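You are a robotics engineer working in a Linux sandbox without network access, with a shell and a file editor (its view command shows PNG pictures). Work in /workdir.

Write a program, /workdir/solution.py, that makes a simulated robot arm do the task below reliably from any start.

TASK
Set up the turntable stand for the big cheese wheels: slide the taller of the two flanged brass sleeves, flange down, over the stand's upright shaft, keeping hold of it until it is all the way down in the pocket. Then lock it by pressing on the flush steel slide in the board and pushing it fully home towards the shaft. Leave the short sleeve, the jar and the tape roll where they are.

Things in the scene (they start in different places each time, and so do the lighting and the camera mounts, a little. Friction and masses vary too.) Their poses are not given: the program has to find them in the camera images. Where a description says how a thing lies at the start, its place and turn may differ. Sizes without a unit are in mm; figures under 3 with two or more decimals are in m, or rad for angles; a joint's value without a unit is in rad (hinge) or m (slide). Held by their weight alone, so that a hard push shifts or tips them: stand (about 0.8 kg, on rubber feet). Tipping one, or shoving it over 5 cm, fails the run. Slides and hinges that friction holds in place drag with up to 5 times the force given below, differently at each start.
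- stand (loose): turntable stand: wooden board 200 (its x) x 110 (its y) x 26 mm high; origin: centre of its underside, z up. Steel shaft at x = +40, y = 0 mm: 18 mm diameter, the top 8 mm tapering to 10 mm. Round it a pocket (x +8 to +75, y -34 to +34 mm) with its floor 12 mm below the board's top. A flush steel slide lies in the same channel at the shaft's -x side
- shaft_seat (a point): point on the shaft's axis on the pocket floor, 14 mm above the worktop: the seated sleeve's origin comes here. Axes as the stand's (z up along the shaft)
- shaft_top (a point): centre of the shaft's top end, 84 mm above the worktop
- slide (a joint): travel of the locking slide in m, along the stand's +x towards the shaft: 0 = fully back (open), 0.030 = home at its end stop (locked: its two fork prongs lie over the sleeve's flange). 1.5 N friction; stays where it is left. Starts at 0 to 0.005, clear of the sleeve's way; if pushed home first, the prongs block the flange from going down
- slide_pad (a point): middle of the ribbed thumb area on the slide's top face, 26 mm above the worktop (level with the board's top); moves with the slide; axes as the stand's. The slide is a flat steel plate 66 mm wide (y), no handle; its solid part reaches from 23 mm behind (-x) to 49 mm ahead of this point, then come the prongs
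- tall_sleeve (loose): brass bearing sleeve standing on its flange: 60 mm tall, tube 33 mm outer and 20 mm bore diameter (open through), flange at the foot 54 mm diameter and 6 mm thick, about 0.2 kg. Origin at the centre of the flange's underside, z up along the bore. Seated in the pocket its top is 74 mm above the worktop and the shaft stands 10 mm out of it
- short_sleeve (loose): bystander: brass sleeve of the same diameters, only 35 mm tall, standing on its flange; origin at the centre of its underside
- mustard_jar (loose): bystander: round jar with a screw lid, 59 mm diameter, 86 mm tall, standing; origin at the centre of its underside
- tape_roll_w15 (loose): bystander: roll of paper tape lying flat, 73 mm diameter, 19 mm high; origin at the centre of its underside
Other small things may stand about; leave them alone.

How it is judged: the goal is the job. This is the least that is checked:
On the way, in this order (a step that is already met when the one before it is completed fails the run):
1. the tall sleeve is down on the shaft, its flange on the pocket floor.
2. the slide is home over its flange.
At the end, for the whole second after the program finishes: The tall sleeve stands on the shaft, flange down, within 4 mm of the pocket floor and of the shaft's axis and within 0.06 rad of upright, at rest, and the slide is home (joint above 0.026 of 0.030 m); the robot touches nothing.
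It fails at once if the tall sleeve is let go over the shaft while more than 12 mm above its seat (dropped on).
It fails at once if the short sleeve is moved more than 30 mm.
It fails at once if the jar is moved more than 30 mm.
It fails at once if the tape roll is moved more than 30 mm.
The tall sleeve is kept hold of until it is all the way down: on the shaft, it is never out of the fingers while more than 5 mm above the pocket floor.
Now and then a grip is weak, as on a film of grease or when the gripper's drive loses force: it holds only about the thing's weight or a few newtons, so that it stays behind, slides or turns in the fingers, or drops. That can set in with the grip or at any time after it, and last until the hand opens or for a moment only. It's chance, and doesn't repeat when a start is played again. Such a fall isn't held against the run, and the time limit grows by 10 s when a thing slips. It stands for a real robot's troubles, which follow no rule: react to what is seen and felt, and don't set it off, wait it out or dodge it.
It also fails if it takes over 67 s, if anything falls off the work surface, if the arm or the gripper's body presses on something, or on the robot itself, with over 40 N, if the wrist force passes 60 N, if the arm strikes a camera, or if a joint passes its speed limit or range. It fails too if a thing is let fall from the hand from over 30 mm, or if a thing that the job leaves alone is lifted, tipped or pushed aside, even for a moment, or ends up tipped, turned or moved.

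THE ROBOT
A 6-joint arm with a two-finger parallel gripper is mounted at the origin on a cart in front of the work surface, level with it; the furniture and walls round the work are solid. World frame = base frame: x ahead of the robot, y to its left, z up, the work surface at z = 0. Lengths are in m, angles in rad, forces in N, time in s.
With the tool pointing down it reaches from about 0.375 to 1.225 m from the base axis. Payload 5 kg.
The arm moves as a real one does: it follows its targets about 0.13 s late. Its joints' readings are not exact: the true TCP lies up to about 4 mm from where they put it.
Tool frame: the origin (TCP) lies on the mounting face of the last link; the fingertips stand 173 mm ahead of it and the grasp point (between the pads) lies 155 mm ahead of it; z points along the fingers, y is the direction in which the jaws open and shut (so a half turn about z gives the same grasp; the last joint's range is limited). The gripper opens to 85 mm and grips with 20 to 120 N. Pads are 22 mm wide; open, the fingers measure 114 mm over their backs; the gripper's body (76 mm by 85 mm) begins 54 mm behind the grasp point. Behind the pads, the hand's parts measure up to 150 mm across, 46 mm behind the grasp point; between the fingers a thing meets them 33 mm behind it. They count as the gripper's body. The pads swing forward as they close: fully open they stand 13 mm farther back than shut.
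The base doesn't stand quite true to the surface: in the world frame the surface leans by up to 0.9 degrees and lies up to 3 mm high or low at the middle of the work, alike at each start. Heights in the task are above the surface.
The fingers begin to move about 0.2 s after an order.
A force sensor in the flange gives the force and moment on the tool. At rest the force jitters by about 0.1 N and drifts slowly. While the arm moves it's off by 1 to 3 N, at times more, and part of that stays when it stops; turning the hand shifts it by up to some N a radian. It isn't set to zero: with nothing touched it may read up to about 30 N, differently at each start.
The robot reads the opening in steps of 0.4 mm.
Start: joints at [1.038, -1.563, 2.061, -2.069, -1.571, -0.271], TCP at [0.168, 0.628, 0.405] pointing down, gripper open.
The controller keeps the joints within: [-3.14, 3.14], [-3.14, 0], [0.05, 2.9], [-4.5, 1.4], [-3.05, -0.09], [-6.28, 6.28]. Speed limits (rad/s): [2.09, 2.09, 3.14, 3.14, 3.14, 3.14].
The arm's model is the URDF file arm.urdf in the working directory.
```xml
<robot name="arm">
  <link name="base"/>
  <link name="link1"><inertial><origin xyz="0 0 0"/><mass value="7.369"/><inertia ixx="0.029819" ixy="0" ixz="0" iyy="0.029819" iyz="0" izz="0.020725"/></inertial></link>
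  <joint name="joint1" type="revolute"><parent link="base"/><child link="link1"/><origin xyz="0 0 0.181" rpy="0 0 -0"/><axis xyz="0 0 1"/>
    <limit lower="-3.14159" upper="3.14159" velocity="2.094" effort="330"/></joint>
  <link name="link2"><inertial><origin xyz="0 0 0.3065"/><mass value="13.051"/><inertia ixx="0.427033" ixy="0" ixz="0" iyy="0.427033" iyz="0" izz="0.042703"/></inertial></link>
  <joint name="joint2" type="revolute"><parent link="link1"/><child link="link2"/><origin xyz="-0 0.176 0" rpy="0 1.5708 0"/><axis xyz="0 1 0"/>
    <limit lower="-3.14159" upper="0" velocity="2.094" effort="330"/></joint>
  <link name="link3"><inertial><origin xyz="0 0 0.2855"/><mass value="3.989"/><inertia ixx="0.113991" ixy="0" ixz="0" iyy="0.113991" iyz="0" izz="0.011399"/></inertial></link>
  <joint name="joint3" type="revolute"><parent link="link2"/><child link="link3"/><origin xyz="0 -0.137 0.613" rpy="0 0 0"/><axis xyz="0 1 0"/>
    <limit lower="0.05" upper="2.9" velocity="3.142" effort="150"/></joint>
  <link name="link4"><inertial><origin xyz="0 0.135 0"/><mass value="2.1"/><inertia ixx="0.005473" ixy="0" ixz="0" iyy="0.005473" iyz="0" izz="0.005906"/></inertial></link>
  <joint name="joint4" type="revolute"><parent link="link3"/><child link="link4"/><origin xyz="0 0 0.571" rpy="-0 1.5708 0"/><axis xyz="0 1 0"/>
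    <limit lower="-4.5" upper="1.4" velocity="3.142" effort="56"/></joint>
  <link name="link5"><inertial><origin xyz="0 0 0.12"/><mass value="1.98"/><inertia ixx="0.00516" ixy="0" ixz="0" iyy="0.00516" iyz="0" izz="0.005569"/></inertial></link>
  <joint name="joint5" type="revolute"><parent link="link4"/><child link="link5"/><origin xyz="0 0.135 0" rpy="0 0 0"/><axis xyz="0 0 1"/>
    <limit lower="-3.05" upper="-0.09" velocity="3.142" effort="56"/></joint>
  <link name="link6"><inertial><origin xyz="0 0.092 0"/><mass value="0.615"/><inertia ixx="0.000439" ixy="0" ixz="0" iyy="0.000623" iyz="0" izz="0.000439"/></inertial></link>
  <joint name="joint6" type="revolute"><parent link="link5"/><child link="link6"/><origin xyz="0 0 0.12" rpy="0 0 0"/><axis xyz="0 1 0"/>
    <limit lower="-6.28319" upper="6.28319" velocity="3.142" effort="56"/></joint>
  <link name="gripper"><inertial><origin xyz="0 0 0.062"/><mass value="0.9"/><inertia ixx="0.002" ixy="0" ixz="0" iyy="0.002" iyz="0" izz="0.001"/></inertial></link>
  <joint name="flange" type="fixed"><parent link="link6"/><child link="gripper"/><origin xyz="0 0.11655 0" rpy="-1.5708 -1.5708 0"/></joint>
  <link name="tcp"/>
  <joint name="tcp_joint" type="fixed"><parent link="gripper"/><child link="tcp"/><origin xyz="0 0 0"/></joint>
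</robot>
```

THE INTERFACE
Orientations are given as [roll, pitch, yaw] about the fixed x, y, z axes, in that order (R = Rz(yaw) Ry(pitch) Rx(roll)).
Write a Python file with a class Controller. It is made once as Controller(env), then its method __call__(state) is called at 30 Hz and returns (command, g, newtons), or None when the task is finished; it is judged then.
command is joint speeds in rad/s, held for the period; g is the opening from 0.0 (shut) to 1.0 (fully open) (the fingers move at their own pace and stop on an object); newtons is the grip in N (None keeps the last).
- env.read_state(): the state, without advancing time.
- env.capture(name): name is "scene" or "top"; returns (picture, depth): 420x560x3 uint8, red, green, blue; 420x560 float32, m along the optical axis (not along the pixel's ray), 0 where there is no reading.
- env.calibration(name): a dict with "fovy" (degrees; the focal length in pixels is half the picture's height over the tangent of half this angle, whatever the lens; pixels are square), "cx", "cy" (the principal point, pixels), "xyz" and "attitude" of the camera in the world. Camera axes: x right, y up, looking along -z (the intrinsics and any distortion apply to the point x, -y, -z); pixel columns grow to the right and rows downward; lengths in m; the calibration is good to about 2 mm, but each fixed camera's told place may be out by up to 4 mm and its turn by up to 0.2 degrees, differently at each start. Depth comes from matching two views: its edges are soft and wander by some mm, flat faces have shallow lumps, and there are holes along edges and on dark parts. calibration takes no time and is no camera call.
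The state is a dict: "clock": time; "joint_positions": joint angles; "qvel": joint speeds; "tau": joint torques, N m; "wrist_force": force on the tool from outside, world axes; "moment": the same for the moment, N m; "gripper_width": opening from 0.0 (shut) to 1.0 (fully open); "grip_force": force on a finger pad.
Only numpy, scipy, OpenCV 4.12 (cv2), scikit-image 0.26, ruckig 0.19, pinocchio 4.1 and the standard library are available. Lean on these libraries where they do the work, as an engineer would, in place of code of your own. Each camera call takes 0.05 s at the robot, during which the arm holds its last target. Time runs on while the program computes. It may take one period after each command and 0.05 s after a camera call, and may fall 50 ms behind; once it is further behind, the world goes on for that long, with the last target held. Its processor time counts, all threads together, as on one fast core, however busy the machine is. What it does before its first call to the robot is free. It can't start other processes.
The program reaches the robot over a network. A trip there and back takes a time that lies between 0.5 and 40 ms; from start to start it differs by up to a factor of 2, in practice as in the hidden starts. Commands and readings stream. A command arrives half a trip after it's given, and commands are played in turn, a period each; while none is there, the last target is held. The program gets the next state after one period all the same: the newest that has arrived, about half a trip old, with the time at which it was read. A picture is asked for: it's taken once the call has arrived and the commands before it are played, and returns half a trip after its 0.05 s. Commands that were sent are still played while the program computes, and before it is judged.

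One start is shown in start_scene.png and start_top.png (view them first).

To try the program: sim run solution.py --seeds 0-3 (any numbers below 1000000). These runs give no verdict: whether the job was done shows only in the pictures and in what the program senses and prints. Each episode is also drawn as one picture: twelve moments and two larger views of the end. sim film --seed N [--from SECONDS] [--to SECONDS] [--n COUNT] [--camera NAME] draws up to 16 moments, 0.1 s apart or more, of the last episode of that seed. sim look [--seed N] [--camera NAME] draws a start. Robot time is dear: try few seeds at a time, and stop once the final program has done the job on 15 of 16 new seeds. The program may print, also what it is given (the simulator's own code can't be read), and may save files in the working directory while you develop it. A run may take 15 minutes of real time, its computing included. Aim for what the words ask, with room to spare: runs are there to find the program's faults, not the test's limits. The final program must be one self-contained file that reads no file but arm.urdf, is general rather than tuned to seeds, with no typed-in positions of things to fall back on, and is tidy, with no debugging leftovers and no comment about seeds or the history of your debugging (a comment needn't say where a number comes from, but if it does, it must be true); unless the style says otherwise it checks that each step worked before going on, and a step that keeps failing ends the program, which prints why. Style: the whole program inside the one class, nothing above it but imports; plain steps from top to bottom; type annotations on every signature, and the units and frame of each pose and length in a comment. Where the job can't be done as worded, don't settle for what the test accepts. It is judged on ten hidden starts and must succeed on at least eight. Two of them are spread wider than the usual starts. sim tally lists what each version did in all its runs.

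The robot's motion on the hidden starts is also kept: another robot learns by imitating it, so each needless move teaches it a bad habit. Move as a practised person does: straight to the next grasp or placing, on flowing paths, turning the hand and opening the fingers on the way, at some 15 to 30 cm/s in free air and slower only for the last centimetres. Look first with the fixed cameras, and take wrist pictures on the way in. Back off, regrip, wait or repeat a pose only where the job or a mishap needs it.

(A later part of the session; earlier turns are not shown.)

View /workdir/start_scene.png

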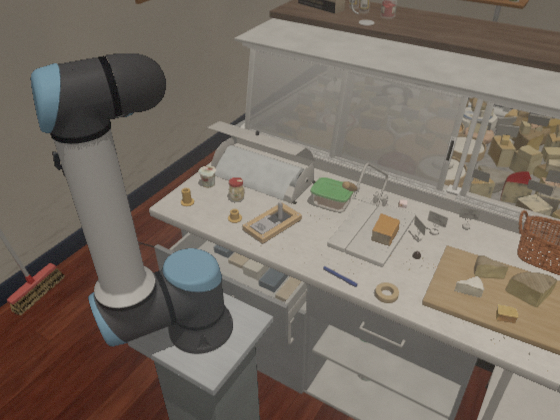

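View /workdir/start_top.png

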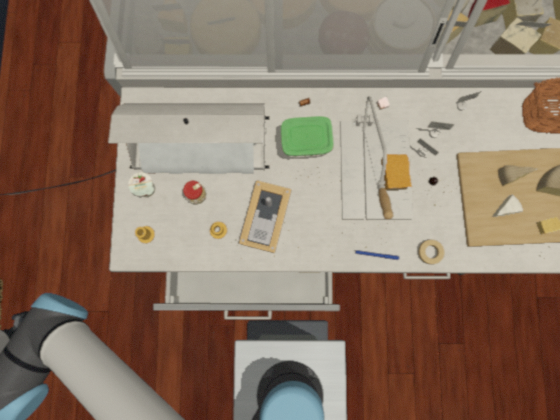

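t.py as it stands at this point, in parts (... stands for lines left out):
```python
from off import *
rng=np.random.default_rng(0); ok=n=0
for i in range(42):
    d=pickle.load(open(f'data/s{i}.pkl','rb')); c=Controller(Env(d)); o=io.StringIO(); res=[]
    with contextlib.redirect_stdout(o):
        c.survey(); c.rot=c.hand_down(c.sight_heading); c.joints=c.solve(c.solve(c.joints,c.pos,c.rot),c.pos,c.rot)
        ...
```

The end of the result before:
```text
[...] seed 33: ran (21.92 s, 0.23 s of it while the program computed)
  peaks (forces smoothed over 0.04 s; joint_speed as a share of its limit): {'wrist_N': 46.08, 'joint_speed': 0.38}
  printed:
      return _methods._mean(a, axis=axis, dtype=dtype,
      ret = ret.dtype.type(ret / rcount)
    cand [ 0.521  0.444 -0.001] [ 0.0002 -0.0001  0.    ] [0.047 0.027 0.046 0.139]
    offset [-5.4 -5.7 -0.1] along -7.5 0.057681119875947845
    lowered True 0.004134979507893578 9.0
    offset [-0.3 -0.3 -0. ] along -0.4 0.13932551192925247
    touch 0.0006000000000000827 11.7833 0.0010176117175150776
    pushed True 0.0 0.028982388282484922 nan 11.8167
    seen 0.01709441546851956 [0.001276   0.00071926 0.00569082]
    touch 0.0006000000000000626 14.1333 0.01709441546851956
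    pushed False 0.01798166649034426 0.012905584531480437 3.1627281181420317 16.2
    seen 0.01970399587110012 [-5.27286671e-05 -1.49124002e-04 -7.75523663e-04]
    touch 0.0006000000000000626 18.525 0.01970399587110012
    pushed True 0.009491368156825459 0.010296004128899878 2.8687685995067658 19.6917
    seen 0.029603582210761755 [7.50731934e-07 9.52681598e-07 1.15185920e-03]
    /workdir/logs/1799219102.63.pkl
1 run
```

```bash
cd /workdir; cat > t.py <<'E'
import pickle,glob,numpy as np,cv2
from solution import Controller
from c import proj
for f in sorted(glob.glob('logs/*')):
    L=pickle.load(open(f,'rb')); F=np.array([np.linalg.norm(r['wrist_force']-L['rows'][0]['wrist_force']) for r in L['rows']])
    print(f,[(round(L['rows'][i]['clock'],1),round(F[i])) for i in range(8,len(F)-8) if F[i]>10 and F[i]==F[i-8:i+9].max()])
class E:
    def __init__(s,L): s.L=L; s.i=0
    def read_state(s): return s.L['rows'][0]
    def capture(s,n): s.i+=1; return s.L['pics'][s.i-1][2]
    def calibration(s,n): return [p[3] for p in s.L['pics'] if p[0]==n][0]
rows=[]
e=E(pickle.load(open('logs/1799219009.34.pkl','rb'))); c=Controller(e)
for i in (0,1,2):
        n,_,(im,_),cal=e.L['pics'][i]; e.i=i; v=c.look(n); u,w=proj(np.array([.5,.18,.03]),cal).astype(int); sl=np.s_[w-50:w+50,u-100:u+100]
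        rows.append(np.hstack([im[sl][...,::-1],np.repeat(np.clip(v.yellow[sl]*600,0,255).astype(np.uint8)[...,None],3,2)]))
cv2.imwrite('a.png',cv2.resize(np.vstack(rows),None,fx=4,fy=4,interpolation=cv2.INTER_CUBIC))
E
python3 t.py; python3 pl.py logs/1799219009.34.pkl 6.2 9.2 3 | cut -c1-112
```

View /workdir/a.png

```text
logs/1799218957.30.pkl [(7.4, 16), (11.3, 17), (14.0, 27), (15.4, 29)]
logs/1799219009.34.pkl [(3.3, 12), (9.1, 14), (11.9, 20), (12.4, 20), (13.0, 31)]
logs/1799219054.24.pkl [(7.6, 42), (13.4, 16), (16.5, 21), (17.1, 21), (17.5, 31)]
logs/1799219102.63.pkl [(3.1, 11), (9.0, 46), (11.8, 13), (16.1, 27), (19.7, 48)]
 6.29 c  594.0   -30.8   132.6 e   -0.2     0.1     1.5 F   -0.3    -0.2    -0.1 M  -0.05    0.08    0.04 w 32.9
 6.39 c  594.0   -30.8   131.5 e   -0.2     0.1     1.5 F   -0.2     0.4    -0.1 M  -0.05    0.09    0.04 w 32.9
 6.49 c  594.0   -30.8   130.4 e   -0.2     0.1     1.5 F   -0.3     0.6    -0.1 M  -0.06    0.08    0.05 w 32.9
 6.59 c  594.0   -30.8   129.3 e   -0.2     0.1     1.5 F   -0.4     0.6    -0.2 M  -0.06    0.08    0.05 w 32.9
 6.69 c  594.0   -30.8   128.2 e   -0.2     0.1     1.5 F   -0.3     0.7     0.3 M   0.07    0.18    0.05 w 32.9
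 6.79 c  594.0   -30.7   127.1 e   -0.2     0.1     1.5 F   -1.6     1.8     1.9 M   0.56    0.52    0.05 w 32.9
 6.89 c  593.9   -30.5   126.0 e   -0.1     0.0     1.5 F   -2.8     3.7     3.7 M   1.18    0.96    0.05 w 32.9
 6.99 c  593.7   -30.2   124.7 e   -0.0    -0.1     1.6 F   -2.9     3.8     3.4 M   1.08    0.91    0.05 w 32.9
 7.09 c  593.5   -29.9   123.3 e    0.0    -0.2     1.8 F   -2.7     3.7     3.4 M   1.08    0.95    0.05 w 32.9
 7.19 c  593.2   -29.5   122.0 e    0.0    -0.2     1.8 F   -2.8     4.0     4.0 M   1.08    1.03    0.05 w 32.9
 7.29 c  593.2   -29.4   120.4 e   -0.2    -0.0     2.0 F   -1.8     2.0     1.2 M   0.64    0.64    0.04 w 32.9
 7.39 c  593.2   -29.3   118.0 e   -0.3     0.1     2.8 F   -1.8     2.1     1.3 M   0.53    0.52    0.05 w 32.9
 7.49 c  593.2   -29.3   114.7 e   -0.3     0.1     4.2 F   -1.6     2.3     0.8 M   0.46    0.47    0.05 w 32.9
 7.59 c  593.2   -29.2   110.1 e   -0.3     0.1     6.0 F   -0.7     1.4     0.6 M   0.41    0.43    0.05 w 32.9
 7.69 c  593.3   -29.2   105.1 e   -0.3     0.1     7.0 F   -0.8     1.4     0.8 M   0.38    0.40    0.04 w 32.9
 7.79 c  593.4   -29.2   100.1 e   -0.3     0.1     7.3 F   -1.0     1.3     0.2 M   0.34    0.38    0.04 w 32.9
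 7.89 c  593.4   -29.2    95.1 e   -0.4     0.1     7.4 F   -0.5     1.5     0.5 M   0.34    0.38    0.05 w 32.9
 7.99 c  593.5   -29.2    90.1 e   -0.4     0.1     7.4 F   -0.9     1.8     1.5 M   0.35    0.37    0.04 w 32.9
 8.09 c  593.6   -29.1    85.1 e   -0.4     0.1     7.4 F   -1.6     1.2     0.9 M   0.35    0.38    0.04 w 32.9
 8.19 c  593.7   -29.1    80.1 e   -0.4     0.1     7.4 F   -1.5     0.9     0.8 M   0.33    0.37    0.04 w 32.9
 8.29 c  593.7   -29.1    75.1 e   -0.3     0.1     7.4 F   -1.8     1.5     1.0 M   0.31    0.37    0.05 w 32.9
 8.39 c  593.8   -29.0    70.1 e   -0.3     0.1     7.4 F   -1.4     1.0     0.1 M   0.28    0.34    0.05 w 32.9
 8.49 c  593.8   -29.0    65.9 e   -0.3     0.1     6.7 F   -1.8     1.4     0.9 M   0.24    0.31    0.05 w 32.9
 8.59 c  593.8   -29.0    63.7 e   -0.3     0.1     4.3 F   -0.8     0.4     0.5 M   0.14    0.24    0.04 w 32.9
 8.69 c  593.9   -29.0    62.6 e   -0.3     0.1     2.3 F   -1.2     0.6    -0.1 M   0.12    0.21    0.04 w 32.9
 8.79 c  593.9   -29.0    62.0 e   -0.3     0.1     1.2 F   -0.8     0.8     0.1 M   0.14    0.23    0.04 w 32.9
 8.89 c  593.9   -29.0    61.4 e   -0.3     0.1     0.8 F   -1.0     1.1     0.5 M   0.17    0.25    0.04 w 32.9
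 8.99 c  593.9   -29.0    61.6 e   -0.2     0.1    -0.0 F   -3.4     2.3     7.9 M   0.45    0.92    0.04 w 32.9
 9.09 c  593.9   -29.0    61.6 e   -0.1     0.1    -0.1 F   -6.9     2.9    11.8 M   0.63    1.85    0.04 w 32.9
 9.19 c  593.9   -29.0    61.6 e   -0.1     0.1    -0.0 F   -4.9     2.6     8.0 M   0.46    1.30    0.04 w 32.9
```

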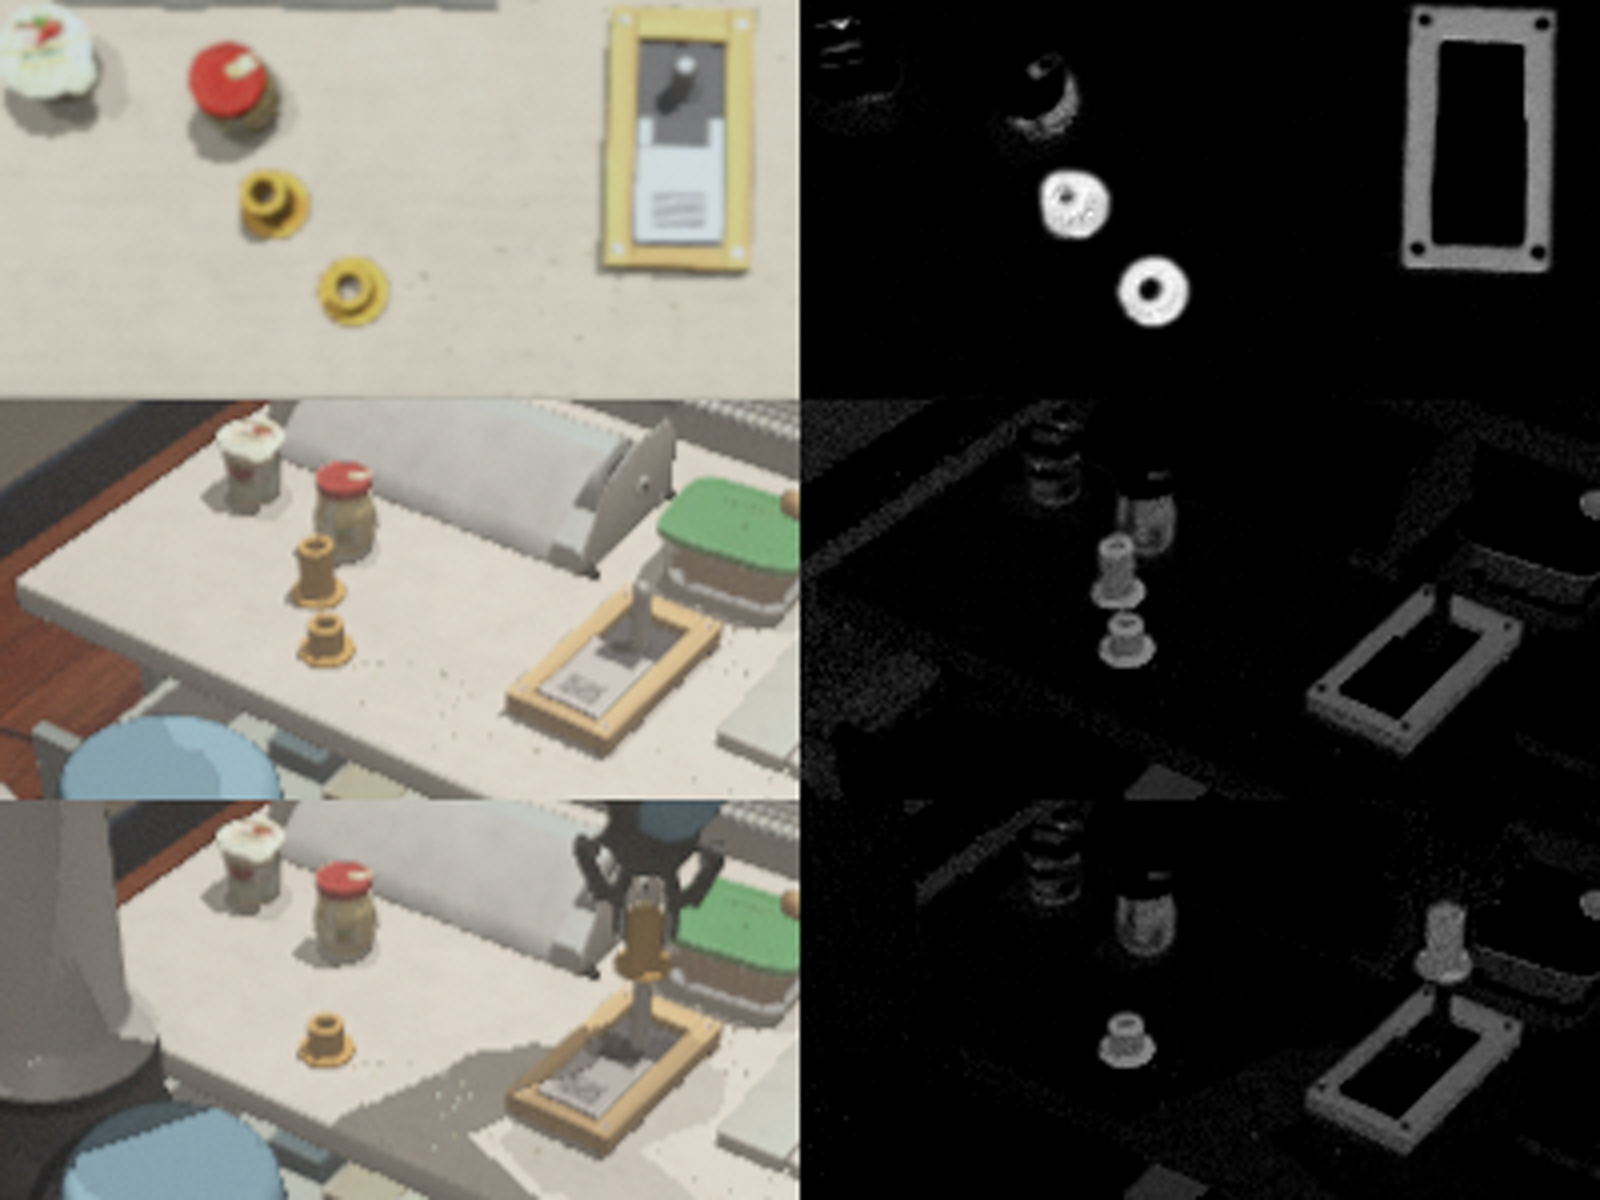

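```bash
cd /workdir; cp solution.py withprints.py; python3 - <<'E'
import re
s=open('solution.py').read()
def rep(a,b,n=1):
    global s
    assert s.count(a)==n,(a,s.count(a)); s=s.replace(a,b)
s=re.sub(r'\n *print\("(recover|lowered|touch|pushed|seen|stand|cand|offset|fallen|plan)".*','',s)
rep("        old = self.stand\n","")
rep("GRIP = 25.0","GRIP = 22.0")
rep("(20.0, 28.0, 32.0)","(20.0, 26.0, 30.0)")
rep("gone > way + 0.005","gone > self.SLIDE_HOME + 0.003")
rep("if tone > 0.08 else","if tone > 0.05 else")
rep("tolerance: float = 0.12","tolerance: float = 0.17")
rep("self.sleeve_offset(self.seat, tolerance=0.2)","self.sleeve_offset(self.seat, tolerance=0.22)")
rep("self.sleeve_offset(self.sleeve)\n","self.sleeve_offset(self.sleeve, tolerance=0.12)\n")
rep("""        self.opening = 0.0
        yield from self.wait(1.2, until=self.firm)
        self.missed = not self.holding()
        return self.firm()
""","""        return (yield from self.grip())
""")
i=s.index("        self.opening = 0.0\n        yield from self.wait(1.2, until=self.firm)"); j=s.index("    def plan_stand_up")
s=s[:i]+'''        if (yield from self.grip()):
            yield from self.move([(self.raised(take, 0.13), take_rot, self.STEADY, 0.03),
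                                  (self.raised(put, 0.13), put_rot, self.STEADY, 0.02),
                                  (put + 0.008 * self.up, put_rot, self.STEADY, 0.0)], abort=self.emptied)
            yield from self.settle()
            self.tare()
            while self.holding() and self.force() @ self.up < 5.0 and (self.pos - put) @ self.up > -0.008:
                yield self.command(self.pos - 0.012 * self.DT * self.up, self.rot)
            yield self.ease_off()
            self.sleeve = spot
        self.missed = not self.firm()
        yield from self.let_go()
        back = self.pos - 0.05 * self.rot[:, 2]  # m, world
        clear = self.raised(back, 0.14)  # m, world
        yield from self.move([(back, self.rot, self.STEADY, 0.02), (clear, self.rot, self.STEADY, 0.04),
                              (clear, self.hand_down(self.sight_heading), self.BRISK, 0.0)])

'''+s[j:]
rep('''    def let_go(self) -> Steps:
        self.opening = self.READY_OPENING
        yield from self.wait(1.0, until=self.opened)
        if not self.opened():
            raise RuntimeError("the fingers would not open")

''','')
rep('''    # ------------------------------------------------------------------ sensing
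''','''    # ------------------------------------------------------------------ the fingers and the wrist sensor

    def grip(self) -> Steps:
        """Shuts the fingers. Returns whether they hold the tube firmly."""
        self.opening = 0.0
        yield from self.wait(1.0, until=self.closed_in)
        yield from self.wait(0.2, until=self.firm)
        self.missed = not self.holding()
        return self.firm()

    def let_go(self) -> Steps:
        """Opens the fingers clear of the tube."""
        self.opening = self.READY_OPENING
        yield from self.wait(1.0, until=self.opened)
        if not self.opened():
            raise RuntimeError("the fingers would not open")
''')
rep('''    def opened(self)''','''    def closed_in(self) -> bool:
        return self.gap() < 0.036

    def opened(self)''')
s=s.replace("self.ease_off(self.up)","self.ease_off()")
i=s.index("    def ease_off"); j=s.index("    def wait(")
s=s[:i]+'''    def ease_off(self) -> Command:
        """Lifts the target back to the lagging arm, so that a contact force stops growing."""
        lag = (self.hand_pose(self.state["joint_positions"])[0] - self.pos) @ self.up  # m
        return self.command(self.pos + np.clip(lag, 0.0, 0.003) * self.up, self.rot)

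'''+s[j:]
rep("FAST, STEADY, CREEP = 0.28, 0.16, 0.006","FAST, BRISK, STEADY, CREEP = 0.28, 0.22, 0.16, 0.006")
s=s.replace("rot, 0.22, 0.0","rot, self.BRISK, 0.0")
rep('''        """Threads the tall''' if False else '''    position is that of its grasp point. Heights are measured along the worktop's normal.
''','''    position is that of its grasp point. Heights are measured along the worktop's normal.
    Each step is a generator of commands, so job() reads from top to bottom.
''')
rep('''    def job(self) -> Steps:
        self.survey()

        for _''','''    def job(self) -> Steps:
        # 1. Look.
        self.survey()

        # 2. Take the tall sleeve and put it all the way down on the shaft.
        for _''')
rep('''        for press in (20''','''        # 3. Push the slide home, pressing harder if the fingertips skid.
        for press in (20''')
rep("        ahead = self.stand_axes[:, 0]  # world\n","        ahead = self.lean @ [np.cos(self.stand[2]), np.sin(self.stand[2]), 0]  # the stand's x, world\n")
rep("        self.stand_axes = self.lean @ pin.rpy.rpyToMatrix(0.0, 0.0, pose[2])  # world\n","")
rep('''        legs = [(self.raised(pad, 0.105)''','''
        # Rise off the sleeve, and shut the fingers on the way to the thumb pad.
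        legs = [(self.raised(pad, 0.105)''')
rep('''        self.tare()
        while self.force() @ self.up < 5.0:
''','''        # Feel for the slide.
        self.tare()
        while self.force() @ self.up < 5.0:
''')
rep('''        start, way, drags, speed, stopped = self.pos, self.SLIDE_HOME - self.slide, [], 0.0, False
''','''        # Push at a steady pressure, slowing for the end stop, until the drag jumps.
        start, way = self.pos, self.SLIDE_HOME - self.slide  # m, world; m still to go
        drags, speed = [], 0.0  # N; m/s
''')
rep('''        yield from self.settle()
        scene = self.look("scene")
''','''        # Check by eye; a stop felt in the right place makes up for the picture's coarseness.
        yield from self.settle()
        scene = self.look("scene")
''')
rep("self.slide = self.slide_travel(scene, scene.yellow)","self.slide = self.slide_travel(scene, scene.yellow)  # m")
rep("        raised = np.uint8(","        standing = np.uint8("); rep("(raised & cv2.medianBlur(raised, 3))","(standing & cv2.medianBlur(standing, 3))")
rep("self.hand_pose(self.joints)  # m, world, as commanded","self.hand_pose(self.joints)  # m and rotation, world, as commanded")
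rep("        in_top = self.find_stand(top)\n        in_scene = self.fit_stand(scene, in_top)\n","        in_top = self.find_stand(top)  # x, y in m and yaw in rad, world\n        in_scene = self.fit_stand(scene, in_top)  # likewise\n")
rep("found = self.find_standing_sleeve(top, scene)\n","found = self.find_standing_sleeve(top, scene)  # m, world\n")
rep("take, take_rot, put, put_rot, spot = self.plan_stand_up()","take, take_rot, put, put_rot, spot = self.plan_stand_up()  # m and rotations, world")
rep("put, put_rot = spot + turn @ (take - self.sleeve), turn @ take_rot","put, put_rot = spot + turn @ (take - self.sleeve), turn @ take_rot  # m and rotation, world")
rep("""        passed = passed[np.linalg.norm(passed[:, :2] - hover[:2], axis=1) > 0.03]  # all but the shaft""","""        passed = passed[np.linalg.norm(passed[:, :2] - hover[:2], axis=1) > 0.03]  # m, world; without the shaft""")
rep("""        pocket = np.array([[x, y, self.BOARD_TOP] for x in (0.03, 0.045, 0.06) for y in (-0.024, 0.024)])""","""        pocket = np.array([[x, y, self.BOARD_TOP] for x in (0.03, 0.045, 0.06) for y in (-0.024, 0.024)])  # m, stand""")
rep("""[[col, row]]), 0.01)[0], 0.0)""","""[[col, row]]), 0.01)[0], 0.0)  # m, world""")
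rep("""            half_x = np.interp(-z, [0.0, 0.04, 0.054], [0.012, 0.02, 0.04])
            half_y = np.interp(-z, [0.0, 0.04], [0.048, 0.072])
""","""            half_x = np.interp(-z, [0.0, 0.04, 0.054], [0.012, 0.02, 0.04])  # m, the hand's half thickness there
            half_y = np.interp(-z, [0.0, 0.04], [0.048, 0.072])  # m, its half width
""")
rep("z - self.TIP_AHEAD], axis=0)","z - self.TIP_AHEAD], axis=0)  # m")
rep("< 0.16] - grasp","< 0.16] - grasp  # m, world axes")
rep("""            wanted = np.interp(left, [0.002, 0.009, 0.052, 0.061, 0.067], [self.CREEP, 0.05, 0.05, 0.016, 0.011])
            wanted = min(wanted, np.interp(load, [2.5, 4.0, 9.0], [0.05, 0.01, 0.002]))
            speed = min(wanted, speed + 0.3 * self.DT)
""","""            speed = min(np.interp(left, [0.002, 0.009, 0.052, 0.061, 0.067], [self.CREEP, 0.05, 0.05, 0.016, 0.011]),
                        np.interp(load, [2.5, 4.0, 9.0], [0.05, 0.01, 0.002]), speed + 0.3 * self.DT)
""")
rep("or the pocket floor.\n","or the pocket floor, and under load.\n")
open('solution.py','w').write(s)
E
cat solution.py; awk 'length>120{print FILENAME": "FNR}' solution.py
cat > t.py <<'E'
from off import *
T=[]
for i in range(42):
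    d=pickle.load(open(f'data/s{i}.pkl','rb')); c=Controller(Env(d)); assert c(d['state']) is not None
    p=c.on_stand(np.array([[x,y,.026] for x in(-.06,-.03,0,.03) for y in(-.045,.045)]))
    T.append([np.median(c.sample(v,v.yellow,p)) for v in(c.look('top'),c.look('scene'))])
print(np.min(T,0),np.median(T,0))
E
python3 t.py
```

```text
from collections.abc import Callable, Generator
from itertools import product
from types import SimpleNamespace
from typing import Any

import cv2
import numpy as np
import pinocchio as pin
import ruckig
from scipy.optimize import least_squares
from scipy.spatial import KDTree
from scipy.special import expit
from skimage.feature import peak_local_max


class Controller:
    """Threads the tall sleeve onto the stand's shaft and locks it with the slide.

    Lengths are in m, angles in rad, forces in N and times in s. Points, directions and
    3x3 rotations are in the world frame unless a comment says otherwise. The hand's
    position is that of its grasp point. Heights are measured along the worktop's normal.
    Each step is a generator of commands, so job() reads from top to bottom.
    """

    Command = tuple[np.ndarray, float, float]  # joint speeds (rad/s), opening (0 to 1), grip (N)
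    Steps = Generator[Command, None, Any]
    Leg = tuple[np.ndarray, np.ndarray, float, float]  # goal (m, world), rotation (world), speed (m/s), blend (m)
    Outline = Callable[[SimpleNamespace, np.ndarray, np.ndarray], np.ndarray]

    DT = 1 / 30  # s
    TRIES = 4

    # The stand: m, in its own frame (origin under its middle, x towards the shaft, z up).
    FEET, BOARD_TOP = 0.003, 0.026
    SEAT = np.array([0.040, 0.0, 0.014])
    SHAFT_LENGTH = 0.070
    THUMB_PAD = np.array([-0.060, 0.0, 0.026])  # with the slide fully open
    SLIDE_FRONT = -0.011  # x of the front edge of its solid part, fully open
    SLIDE_HOME = 0.030

    # The sleeves: m, along the bore from the flange's underside.
    TALL, SHORT = 0.060, 0.035
    GRIP_HEIGHT = 0.046
    # Heights of the held sleeve's flange: m, above the worktop and above the shaft's top.
    CARRY_HEIGHT, HOVER_HEIGHT = 0.115, 0.022

    # The hand: m, in the tool frame.
    GRASP_AHEAD = 0.155  # TCP to grasp point
    TIP_AHEAD = 0.018  # grasp point to the shut fingertips
    FULL_OPENING, READY_OPENING = 0.085, 0.065
    GRIP = 22.0  # N; light, so that a blocked sleeve slips before the wrist is overloaded

    FAST, BRISK, STEADY, CREEP = 0.28, 0.22, 0.16, 0.006  # m/s

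    def __init__(self, env: Any) -> None:
        cv2.setNumThreads(1)
        self.env = env
        self.model = pin.buildModelFromUrdf("arm.urdf")
        self.data = self.model.createData()
        self.tcp = self.model.getFrameId("tcp")
        self.state = env.read_state()
        self.joints = np.array(self.state["joint_positions"], dtype=float)  # rad, as commanded
        self.pos, self.rot = self.hand_pose(self.joints)  # m and rotation, world, as commanded
        self.out_of_view = self.pos  # m, world: the start, where the arm hides nothing
        self.opening = self.FULL_OPENING  # m
        self.force_zero = np.zeros(3)  # N, world
        self.missed = False  # whether the sleeve was not where the hand last went for it
        self.camera_shift = {"top": np.zeros(3), "scene": np.zeros(3)}  # m, world
        self.steps = self.job()

    def __call__(self, state: dict[str, Any]) -> Command | None:
        self.state = state
        try:
            return next(self.steps, None)
        except RuntimeError as why:
            print(f"Stopped: {why}")
            return None

    # ------------------------------------------------------------------ the job

    def job(self) -> Steps:
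        # 1. Look.
        self.survey()

        # 2. Take the tall sleeve and put it all the way down on the shaft.
        for _ in range(self.TRIES):
            if (yield from self.pick()) and (yield from self.carry()) and (yield from self.thread()):
                yield from self.let_go()
                break
            yield from self.recover()
            if np.linalg.norm(self.sleeve - self.seat) < 0.007:
                print("The sleeve slipped from the fingers and went down the shaft by itself.")
                break
        else:
            raise RuntimeError("the sleeve would not go down on the shaft")

        # 3. Push the slide home, pressing harder if the fingertips skid.
        for press in (20.0, 26.0, 30.0):  # N
            if (yield from self.lock(press)):
                return
        raise RuntimeError("the slide would not go home")

    def survey(self) -> None:
        """Finds the worktop, the stand, its slide and the tall sleeve with the fixed cameras."""
        top, scene = self.look("top"), self.look("scene")
        self.measure_lean(top)
        in_top = self.find_stand(top)  # x, y in m and yaw in rad, world
        in_scene = self.fit_stand(scene, in_top)  # likewise
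        self.set_stand(0.6 * in_top + 0.4 * in_scene)

        # Shift both cameras to agree on the stand, which takes out their relative error.
        for view, seen in ((top, in_top), (scene, in_scene)):
            self.camera_shift[view.name] = self.on_worktop(self.stand[:2]) - self.on_worktop(seen[:2])
            view.origin += self.camera_shift[view.name]
            view.points += self.camera_shift[view.name]

        self.slide = self.slide_travel(top, -top.bright)  # m
        found = self.find_standing_sleeve(top, scene)  # m, world
        if found is None:
            raise RuntimeError("the tall sleeve is not to be seen")
        self.sleeve, self.bore = found, self.up  # its origin (m, world) and its axis (world)
        self.first_place = found  # m, world

        # The scene without the sleeve: what shows behind it later, and what the hand must avoid.
        self.backdrop = {}
        for view in (top, scene):
            pixels = self.window(view, found + 0.03 * self.up, 0.05)
            cols, rows = pixels[self.sleeve_outline(view, found, self.up, self.TALL, pixels) < 5].T
            view.yellow[rows, cols], view.points[rows, cols] = 0, np.nan
            self.backdrop[view.name] = view.yellow
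        standing = np.uint8((self.height(top.points) > 0.018) & (top.points[..., 0] > 0.33))
        self.obstacles = top.points[(standing & cv2.medianBlur(standing, 3)) > 0]  # m, world

    def pick(self) -> Steps:
        """Grips the sleeve's tube from above. Returns whether the grip is firm."""
        grasp = self.sleeve + self.GRIP_HEIGHT * self.bore  # m, world
        rot = self.clearest_grasp(grasp)
        self.opening = self.READY_OPENING
        legs = [(grasp, rot, self.STEADY, 0.0)]
        if np.linalg.norm((grasp - self.pos)[:2]) > 0.012:
            legs.insert(0, (grasp + 0.085 * self.bore, rot, self.FAST, 0.06))
            if self.height(self.pos) < 0.12:
                legs.insert(0, (self.raised(self.pos, 0.13), self.rot, self.STEADY, 0.02))
        yield from self.move(legs)
        return (yield from self.grip())

    def carry(self) -> Steps:
        """Takes the sleeve to just above the shaft. Returns whether it is still held firmly."""
        hover = self.seat + (self.SHAFT_LENGTH + self.HOVER_HEIGHT + self.GRIP_HEIGHT) * self.up  # m, world
        way = KDTree(np.linspace(self.pos[:2], hover[:2], 30))
        passed = self.obstacles[way.query(self.obstacles[:, :2], distance_upper_bound=0.055)[0] < np.inf]
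        passed = passed[np.linalg.norm(passed[:, :2] - hover[:2], axis=1) > 0.03]  # m, world; without the shaft
        lift = np.max(self.height(passed), initial=0.035) + 0.03  # m, the flange above the worktop
        if np.linalg.norm((hover - self.pos)[:2]) < 0.13:
            lift = self.CARRY_HEIGHT
        rot = self.hand_down(self.sight_heading)
        arrived = yield from self.move(
            [(self.raised(self.pos, lift + self.GRIP_HEIGHT), self.rot, self.BRISK, 0.04),
             (self.raised(hover, max(lift, self.CARRY_HEIGHT) + self.GRIP_HEIGHT), rot, self.FAST, 0.02),
             (hover, rot, self.STEADY, 0.0)], abort=self.slipping)
        yield from self.settle()
        return arrived and self.firm()

    def thread(self) -> Steps:
        """Lines the bore up with the shaft and lowers the sleeve. Returns whether it is seated."""
        tip = self.seat + self.SHAFT_LENGTH * self.up  # m, world
        offset = self.sleeve_offset(tip + self.HOVER_HEIGHT * self.up)  # m, world
        if offset is None or abs(offset @ self.sight) > 0.009:
            return False  # it has slid or turned in the fingers
        # Along the line of sight a shift looks like a change of height, so it is only partly trusted.
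        offset -= 0.4 * (offset @ self.sight) * self.sight
        self.tare()
        yield from self.move([(self.pos - offset - (self.HOVER_HEIGHT - 0.005) * self.up, self.rot, 0.08, 0.0)])

        for _ in range(3):
            felt = yield from self.lower()
            left = (self.pos - self.seat) @ self.up - self.GRIP_HEIGHT  # m above the seat
            if felt and abs(left) < 0.004:
                return True
            yield from self.settle()
            if not self.holding():
                return False
            if left < self.SHAFT_LENGTH - 0.012:
                # It has shifted in the fingers, or jammed: see which.
                offset = self.sleeve_offset(self.seat, tolerance=0.22)
                return offset is not None and np.linalg.norm(offset) < 0.005
            # The flange stands on the shaft's top, which fixes its height for another picture.
            offset = self.sleeve_offset(tip)
            if offset is None:
                return False
            clear = self.pos + 0.005 * self.up  # m, world
            yield from self.move([(clear, self.rot, 0.05, 0.001), (clear - offset, self.rot, 0.05, 0.0)])
        return False

    def lower(self) -> Steps:
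        """Lowers the sleeve down the shaft, giving way sideways. Returns whether it met a stop."""
        speed = 0.0  # m/s
        while self.holding():
            left = (self.pos - self.seat) @ self.up - self.GRIP_HEIGHT  # m above the seat
            load = self.force() @ self.up  # N
            if load > (7.0 if left < 0.004 else 14.0):
                yield self.ease_off()
                return True
            if left < -0.007:
                break
            # Slow where the flange may meet the shaft's top, its taper or the pocket floor, and under load.
            speed = min(np.interp(left, [0.002, 0.009, 0.052, 0.061, 0.067], [self.CREEP, 0.05, 0.05, 0.016, 0.011]),
                        np.interp(load, [2.5, 4.0, 9.0], [0.05, 0.01, 0.002]), speed + 0.3 * self.DT)
            side = self.force() - load * self.up  # N, world
            size = np.linalg.norm(side) + 1e-9
            give = side / size * np.interp(size, [2.0, 6.0], [0.0, 0.006])  # m/s, world
            yield self.command(self.pos + (give - speed * self.up) * self.DT, self.rot)
        return False

    def lock(self, press: float) -> Steps:
        """Presses on the slide with shut fingertips and pushes it. Returns whether it is home."""
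        ahead = self.lean @ [np.cos(self.stand[2]), np.sin(self.stand[2]), 0]  # the stand's x, world
        rot = self.hand_down(self.stand[2])
        pad = self.on_stand(self.THUMB_PAD + [self.slide, 0, 0]) + self.TIP_AHEAD * self.up  # m, world

        # Rise off the sleeve, and shut the fingers on the way to the thumb pad.
        legs = [(self.raised(pad, 0.105), rot, self.BRISK, 0.04), (pad + 0.005 * self.up, rot, self.STEADY, 0.0)]
        if self.height(self.pos) < 0.10:
            legs.insert(0, (self.raised(self.pos, 0.11), self.rot, self.STEADY, 0.02))
        for command in self.move(legs):
            if self.height(self.pos) > 0.10:
                self.opening = 0.0
            yield command

        # Feel for the slide.
        self.tare()
        while self.force() @ self.up < 5.0:
            if (self.pos - pad) @ self.up < -0.010:
                raise RuntimeError("the fingertips did not meet the slide")
            yield self.command(self.pos - self.CREEP * self.DT * self.up, rot)

        # Push at a steady pressure, slowing for the end stop, until the drag jumps.
        start, way = self.pos, self.SLIDE_HOME - self.slide  # m, world; m still to go
        drags, speed = [], 0.0  # N; m/s
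        for _ in range(round(6.0 / self.DT)):
            gone = (self.pos - start) @ ahead  # m
            load, drag = self.force() @ self.up, -self.force() @ ahead  # N
            rise = 3.5 if gone > way - 0.003 else 6.0  # N over the running drag that means a stop
            stopped = drag > (np.median(drags) + rise if len(drags) > 5 else 0.8 * press)
            if stopped or gone > self.SLIDE_HOME + 0.003:
                break
            if gone > 0.005:
                drags.append(drag)
            if speed > 0 or load > 0.8 * press:
                speed = min(speed + 0.15 * self.DT, np.interp(way - gone, [0.001, 0.005], [self.CREEP, 0.03]))
            give = np.clip((load - press) * 0.0001, -0.003, 0.003)  # m/s
            yield self.command(self.pos + (speed * ahead + give * self.up) * self.DT, rot)
        yield self.command(self.pos + 0.0005 * self.up, rot)
        yield from self.move([(self.pos + 0.07 * self.up, rot, self.STEADY, 0.0)])

        # Check by eye; a stop felt in the right place makes up for the picture's coarseness.
        yield from self.settle()
        scene = self.look("scene")
        self.set_stand(self.fit_stand(scene, self.stand))
        self.slide = self.slide_travel(scene, scene.yellow)  # m
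        return self.slide > self.SLIDE_HOME - (0.0035 if stopped and gone > way - 0.002 else 0.001)

    # ------------------------------------------------------------------ mishaps

    def recover(self) -> Steps:
        """After a slip or a miss: frees the hand, finds the sleeve and stands it up if it lies."""
        if self.holding():
            yield from self.put_down()
        yield from self.let_go()
        for _ in range(self.TRIES):
            yield from self.find_again()
            if self.bore @ self.up > 0.8:
                return
            yield from self.stand_up()
        raise RuntimeError("the sleeve would not stand up")

    def find_again(self) -> Steps:
        """Looks for the sleeve where it last stood, and failing that everywhere."""
        if not self.missed and np.linalg.norm((self.sleeve - self.pos)[:2]) < 0.1:
            offset = self.sleeve_offset(self.sleeve, tolerance=0.12)
            if offset is not None:
                self.sleeve, self.bore = self.sleeve + offset, self.up
                return
        rot = self.hand_down(self.sight_heading)
        yield from self.move([(self.raised(self.pos, 0.2), self.rot, self.FAST, 0.05),
                              (self.out_of_view, rot, self.FAST, 0.0)])
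        top, scene = self.look("top"), self.look("scene")
        self.set_stand((self.fit_stand(top, self.stand) + self.fit_stand(scene, self.stand)) / 2)
        self.sleeve, self.bore = self.find_fallen_sleeve(top, scene)

    def free_spot(self, near: np.ndarray) -> np.ndarray:
        """The first clear spot of the worktop (m, world) from a point (m, world) to the sleeve's first place."""
        spots = np.linspace(self.on_worktop(near[:2]), self.first_place, 30)  # m, world
< truncated lines 294-549 >
...e worktop (m)."""
        return point + (height - self.height(point)) * self.up

    def on_worktop(self, xy: np.ndarray) -> np.ndarray:
        """The worktop's point (m, world) at this x and y (m, world)."""
        return np.r_[xy, (self.middle[:2] - xy) @ self.up[:2]]

    def tilt(self, axis: np.ndarray) -> np.ndarray:
        """The least rotation (world) that turns z onto the axis (world)."""
        return pin.Quaternion.FromTwoVectors(np.array([0.0, 0.0, 1.0]), axis).matrix()

    def set_stand(self, pose: np.ndarray) -> None:
        """Takes this pose (x, y in m and yaw in rad, world) as the stand's."""
        self.stand = pose
        self.seat = self.on_stand(self.SEAT)  # m, world
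        east, north = self.seat[:2] - self.env.calibration("scene")["xyz"][:2]
        self.sight_heading = np.arctan2(north, east)  # rad, world: from the scene camera to the shaft
        self.sight = self.lean @ [np.cos(self.sight_heading), np.sin(self.sight_heading), 0]  # world

    def on_stand(self, points: np.ndarray, pose: np.ndarray | None = None) -> np.ndarray:
        """Points of the stand (m, its frame) in the world (m), at its known pose or at this one."""
        pose = self.stand if pose is None else pose
        return self.on_worktop(pose[:2]) + points @ (self.lean @ pin.rpy.rpyToMatrix(0.0, 0.0, pose[2])).T

    # ------------------------------------------------------------------ cameras

    def look(self, name: str) -> SimpleNamespace:
        """Takes a picture, with its point cloud and its colours relative to the worktop's."""
        picture, depth = self.env.capture(name)
        told = self.env.calibration(name)
        view = SimpleNamespace(
            name=name,
            focal=depth.shape[0] / 2 / np.tan(np.radians(told["fovy"]) / 2),  # pixels
            centre=np.array([told["cx"], told["cy"]]),  # pixels
            origin=told["xyz"] + self.camera_shift[name],  # m, world
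            axes=pin.rpy.rpyToMatrix(np.array(told["attitude"])) * [1, -1, -1])  # right, down, ahead; world
        rows, cols = np.indices(depth.shape)
        local = np.dstack([cols - view.centre[0], rows - view.centre[1], np.full(depth.shape, view.focal)])
        local *= np.where(depth > 0, depth / view.focal, np.nan)[..., None]  # m, camera
        view.points = cv2.transform(local, np.c_[view.axes, view.origin])  # m, world
        x, y, z = cv2.split(view.points)
        view.worktop = (np.abs(z) < 0.02) & (x > 0.3) & (x < 0.9) & (np.abs(y) < 0.6)
        colour = picture.astype(np.float32) + 4
        red, green, blue = cv2.split(colour / np.median(colour[view.worktop][::5], axis=0))
        view.bright = np.maximum(red, green)
        # Being a ratio, this picks out brass and wood in light and in shadow alike.
        view.yellow = np.maximum((np.minimum(red, green) - blue - 0.2 * np.abs(red - green)) / view.bright, 0)
        return view

    def project(self, view: SimpleNamespace, points: np.ndarray) -> np.ndarray:
        """The pixels (column, row) of points (m, world)."""
        local = (points - view.origin) @ view.axes
        return local[..., :2] / local[..., 2:] * view.focal + view.centre

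    def unproject(self, view: SimpleNamespace, pixels: np.ndarray, height: float) -> np.ndarray:
        """The points (m, world) that these pixels show at a height above the worktop (m)."""
        rays = np.c_[(pixels - view.centre) / view.focal, np.ones(len(pixels))] @ view.axes.T
        return view.origin + rays * ((height - self.height(view.origin)) / (rays @ self.up))[:, None]

    def window(self, view: SimpleNamespace, point: np.ndarray, radius: float) -> np.ndarray:
        """The pixels of a square that takes in a ball (m, world)."""
        reach = int(radius * view.focal / np.linalg.norm(point - view.origin)) + 4
        pixels = np.mgrid[-reach:reach + 1, -reach:reach + 1].reshape(2, -1).T + self.project(view, point).astype(int)
        return pixels[np.all((pixels >= 0) & (pixels < view.yellow.shape[::-1]), axis=1)]

    def outside(self, view: SimpleNamespace, solid: np.ndarray, pixels: np.ndarray) -> np.ndarray:
        """Signed distances (pixels) from the outline of a convex solid, given by its corners (m, world)."""
        corners = self.project(view, solid)
        corners = corners[cv2.convexHull(corners.astype(np.float32), returnPoints=False)[:, 0]]
        normals = np.diff(corners, axis=0, append=corners[:1])[:, ::-1] * [1, -1]
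        normals /= np.hypot(*normals.T)[:, None]
        return (normals @ pixels.T - np.sum(normals * corners, axis=1)[:, None]).max(axis=0)

    def sleeve_outline(self, view: SimpleNamespace, origin: np.ndarray, bore: np.ndarray, length: float,
                       pixels: np.ndarray) -> np.ndarray:
        """Signed distances (pixels) from the outline of a sleeve with this origin (m, world) and axis."""
        turn = np.arange(20) * np.pi / 10
        ring = np.c_[np.cos(turn), np.sin(turn)] @ self.tilt(bore)[:, :2].T  # world
        flange, tube, foot, head = (
            self.outside(view, np.vstack([origin + radius * ring + along * bore for along in ends]), pixels)
            for radius, ends in ((0.027, (0, 0.006)), (0.0165, (0, length)), (0.01, (0,)), (0.01, (length,))))
        return np.maximum(np.minimum(flange, tube), -np.maximum(foot, head))

    def fit(self, views: list[SimpleNamespace], outline: Outline, guess: np.ndarray, middle: np.ndarray,
            radius: float, on_backdrop: bool = False, band: float = 4.0) -> tuple[np.ndarray, float]:
        """Fits an outline's parameters to the yellow within a ball (m, world) and a band (pixels) round the guess.

        Each view adds two parameters: the thing's yellowness, and how far blur swells it (pixels).
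        Returns the outline's parameters and the mean misfit as a share of the yellowness.
        """
        samples, start = [], list(guess)
        for view in views:
            pixels = self.window(view, middle, radius)
            pixels = pixels[np.abs(outline(view, guess, pixels)) < band]
            cols, rows = pixels.T
            behind = self.backdrop[view.name][rows, cols] if on_backdrop else 0.0
            samples.append((view, pixels.astype(float), view.yellow[rows, cols], behind))
            start += [np.percentile(view.yellow[rows, cols], 95), 0.3]

        def misfit(values: np.ndarray) -> np.ndarray:
            parts = []
            for (view, pixels, seen, behind), (tone, swell) in zip(samples, values[len(guess):].reshape(-1, 2)):
                cover = expit(-(outline(view, values[:len(guess)], pixels) + swell) / 0.4)
                parts.append(cover * tone + (1 - cover) * behind - seen)
            return np.concatenate(parts)

        result = least_squares(misfit, start, x_scale="jac", loss="soft_l1", f_scale=0.05, ftol=2e-3, max_nfev=12)
        tone = result.x[len(guess)::2].mean()
        return result.x[:len(guess)], np.mean(np.abs(result.fun)) / tone if tone > 0.05 else np.inf

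    # ------------------------------------------------------------------ finding things

    def fit_stand(self, view: SimpleNamespace, guess: np.ndarray) -> np.ndarray:
        """The stand's pose (x, y in m and yaw in rad, world), refined on the board's outline."""
        board = np.array([[x, y, z] for x in (-0.1, 0.1) for y in (-0.055, 0.055)
                          for z in (self.FEET, self.BOARD_TOP)])  # m, stand

        def outline(view: SimpleNamespace, pose: np.ndarray, pixels: np.ndarray) -> np.ndarray:
            return self.outside(view, self.on_stand(board, pose), pixels)

        pose, error = self.fit([view], outline, guess, self.on_worktop(guess[:2]), 0.13)
        if error > 0.25:
            raise RuntimeError(f"the stand is not clearly seen by the {view.name} camera")
        return pose

    def find_stand(self, top: SimpleNamespace) -> np.ndarray:
        """The stand's pose (x, y in m and yaw in rad, world), from its wooden rim."""
        poses, errors = [], []
        for contour in cv2.findContours(np.uint8(top.yellow > 0.08), cv2.RETR_LIST, cv2.CHAIN_APPROX_NONE)[0]:
            if len(contour) > 80:
                rim = self.unproject(top, contour[:, 0], self.BOARD_TOP)[:, :2].astype(np.float32)  # m, world
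                centre, size, degrees = cv2.minAreaRect(rim)
                filled = cv2.contourArea(rim) / max(size[0] * size[1], 1e-9)
                poses.append(np.r_[centre, np.radians(degrees + 90 * (size[0] < size[1]))])
                # Either the board's edge or its channel's will do; both sizes in m.
                errors.append(np.abs(np.sort(size) - [[0.110, 0.200], [0.070, 0.161]]).sum(axis=1).min()
                              + 0.1 * (1 - filled))
        if min(errors, default=np.inf) > 0.04:
            raise RuntimeError("the stand is not to be seen")
        pose = self.fit_stand(top, poses[np.argmin(errors)])

        # The shaft is at the end with the dark pocket; the slide's end is bright.
        pocket = np.array([[x, y, self.BOARD_TOP] for x in (0.03, 0.045, 0.06) for y in (-0.024, 0.024)])  # m, stand
        ahead, behind = (self.sample(top, top.bright, self.on_stand(pocket * [end, 1, 1], pose)).mean()
                         for end in (1, -1))
        return pose + [0, 0, np.pi * (ahead > behind)]

    def sample(self, view: SimpleNamespace, image: np.ndarray, points: np.ndarray) -> np.ndarray:
        """The values of one of the view's images at points (m, world), a row for each first index."""
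        pixels = np.float32(self.project(view, points)).reshape(len(points), -1, 2)
        return cv2.remap(image, pixels, None, cv2.INTER_LINEAR)

    def slide_travel(self, view: SimpleNamespace, image: np.ndarray) -> float:
        """The slide's travel (m), from an image whose values rise beyond the slide's front edge."""
        travels = np.arange(-0.008, 0.040, 0.0005)  # m
        grid = np.array([[[self.SLIDE_FRONT + travel, y, self.BOARD_TOP] for y in np.linspace(-0.01, 0.01, 9)]
                         for travel in travels])  # m, stand
        profile = self.sample(view, image, self.on_stand(grid)).mean(axis=1)
        edge = profile[12:] - profile[:-12]
        travel = np.average(travels[6:-6], weights=np.maximum(edge - 0.7 * edge.max(), 1e-9))
        return float(np.clip(travel, 0, self.SLIDE_HOME))

    def fit_standing(self, view: SimpleNamespace, guess: np.ndarray, length: float,
                     on_backdrop: bool = False) -> tuple[np.ndarray, float]:
        """Shifts an upright sleeve (m, world) level with the worktop to fit; returns it and the misfit."""
        def outline(view: SimpleNamespace, shift: np.ndarray, pixels: np.ndarray) -> np.ndarray:
            return self.sleeve_outline(view, guess + self.lean[:, :2] @ shift, self.up, length, pixels)

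        shift, error = self.fit([view], outline, np.zeros(2), guess + length / 2 * self.up, 0.045, on_backdrop)
        return guess + self.lean[:, :2] @ shift, error

    def find_standing_sleeve(self, top: SimpleNamespace, scene: SimpleNamespace) -> np.ndarray | None:
        """The origin (m, world) of the tall sleeve, if it stands on the worktop."""
        radius = np.hypot(*np.mgrid[-16:17, -16:17]) * top.origin[2] / top.focal  # m
        disc, around = radius < 0.027, (radius > 0.031) & (radius < 0.040)
        roundness = cv2.filter2D(top.yellow, -1, disc / disc.sum() - around / around.sum())
        for row, col in peak_local_max(roundness, min_distance=8, threshold_abs=0.12, num_peaks=5):
            guess = self.raised(self.unproject(top, np.array([[col, row]]), 0.01)[0], 0.0)  # m, world
            pixels = self.window(top, guess + 0.03 * self.up, 0.05)
            heights = self.height(top.points[pixels[:, 1], pixels[:, 0]])  # m
            away = np.hypot(*(pixels - self.project(top, guess + 0.03 * self.up)).T)  # pixels
            on_it, beside = heights[(away < 8) & (heights > -0.02)], heights[(away > 13) & (np.abs(heights) < 0.02)]
            if len(on_it) == 0 or len(beside) == 0:
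                continue
            rise = np.percentile(on_it, 90) - np.percentile(beside, 35)  # m
            if not 0.03 < rise < 0.065:
                continue
            in_top, top_error = self.fit_standing(top, guess, self.TALL)
            in_scene, as_tall = self.fit_standing(scene, in_top, self.TALL)
            as_short = self.fit_standing(scene, in_top, self.SHORT)[1]
            # Soft depth reads the two sleeves as some 47 and 25 mm high; it and the side view both get a vote.
            side_vote = (min(as_short, 0.13) - min(as_tall, 0.13)) / 0.1  # nil where the sleeve is hidden
            if top_error < 0.13 and (rise - 0.036) / 0.011 + side_vote > 0:
                agreed = as_tall < 0.12 and np.linalg.norm(in_scene - in_top) < 0.007
                return 0.6 * in_top + 0.4 * in_scene if agreed else in_top
        return None

    def find_fallen_sleeve(self, top: SimpleNamespace, scene: SimpleNamespace) -> tuple[np.ndarray, np.ndarray]:
        """The origin (m, world) and axis (world) of the tall sleeve, however it has come to rest."""
        gained = cv2.GaussianBlur(top.yellow - self.backdrop["top"], (0, 0), 5)
        gained[~(top.points[..., 0] > 0.33)] = 0
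        row, col = np.unravel_index(np.argmax(gained), gained.shape)
        middle = self.unproject(top, np.array([[col, row]]), 0.03)[0]  # m, world

        def pose(values: np.ndarray) -> tuple[np.ndarray, np.ndarray]:
            """From a point near the sleeve's middle (m, world) and the level rotation (rad) that tips it."""
            bore = pin.exp3(np.r_[values[3:], 0]) @ self.up
            return values[:3] - 0.025 * bore, bore

        def outline(view: SimpleNamespace, values: np.ndarray, pixels: np.ndarray) -> np.ndarray:
            return self.sleeve_outline(view, *pose(values), self.TALL, pixels)

        tips = [(0.0, 0.0)] + [(1.75 * np.cos(way), 1.75 * np.sin(way)) for way in np.arange(8) * np.pi / 4]  # rad
        fits = [self.fit([top, scene], outline, np.r_[middle, tip], middle, 0.05, True, np.inf) for tip in tips]
        best = fits[np.argmin([error for _, error in fits])][0]
        best, error = self.fit([top, scene], outline, best, best[:3], 0.05, True)
        origin, bore = pose(best)
        if error > 0.16:
            raise RuntimeError("the sleeve is lost from sight")
        if bore @ self.up > 0.99 and self.height(origin) < 0.007:
            return self.raised(origin, 0.0), self.up
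        return origin, bore

    def sleeve_offset(self, expected: np.ndarray, tolerance: float = 0.17) -> np.ndarray | None:
        """How far (m, world) the upright tall sleeve is beside a place (m, world); None if not seen there."""
        origin, error = self.fit_standing(self.look("scene"), expected, self.TALL, on_backdrop=True)
        return origin - expected if error < tolerance and np.linalg.norm(origin - expected) < 0.016 else None
[0.13565382 0.10203375] [0.18149501 0.1403092 ]
```

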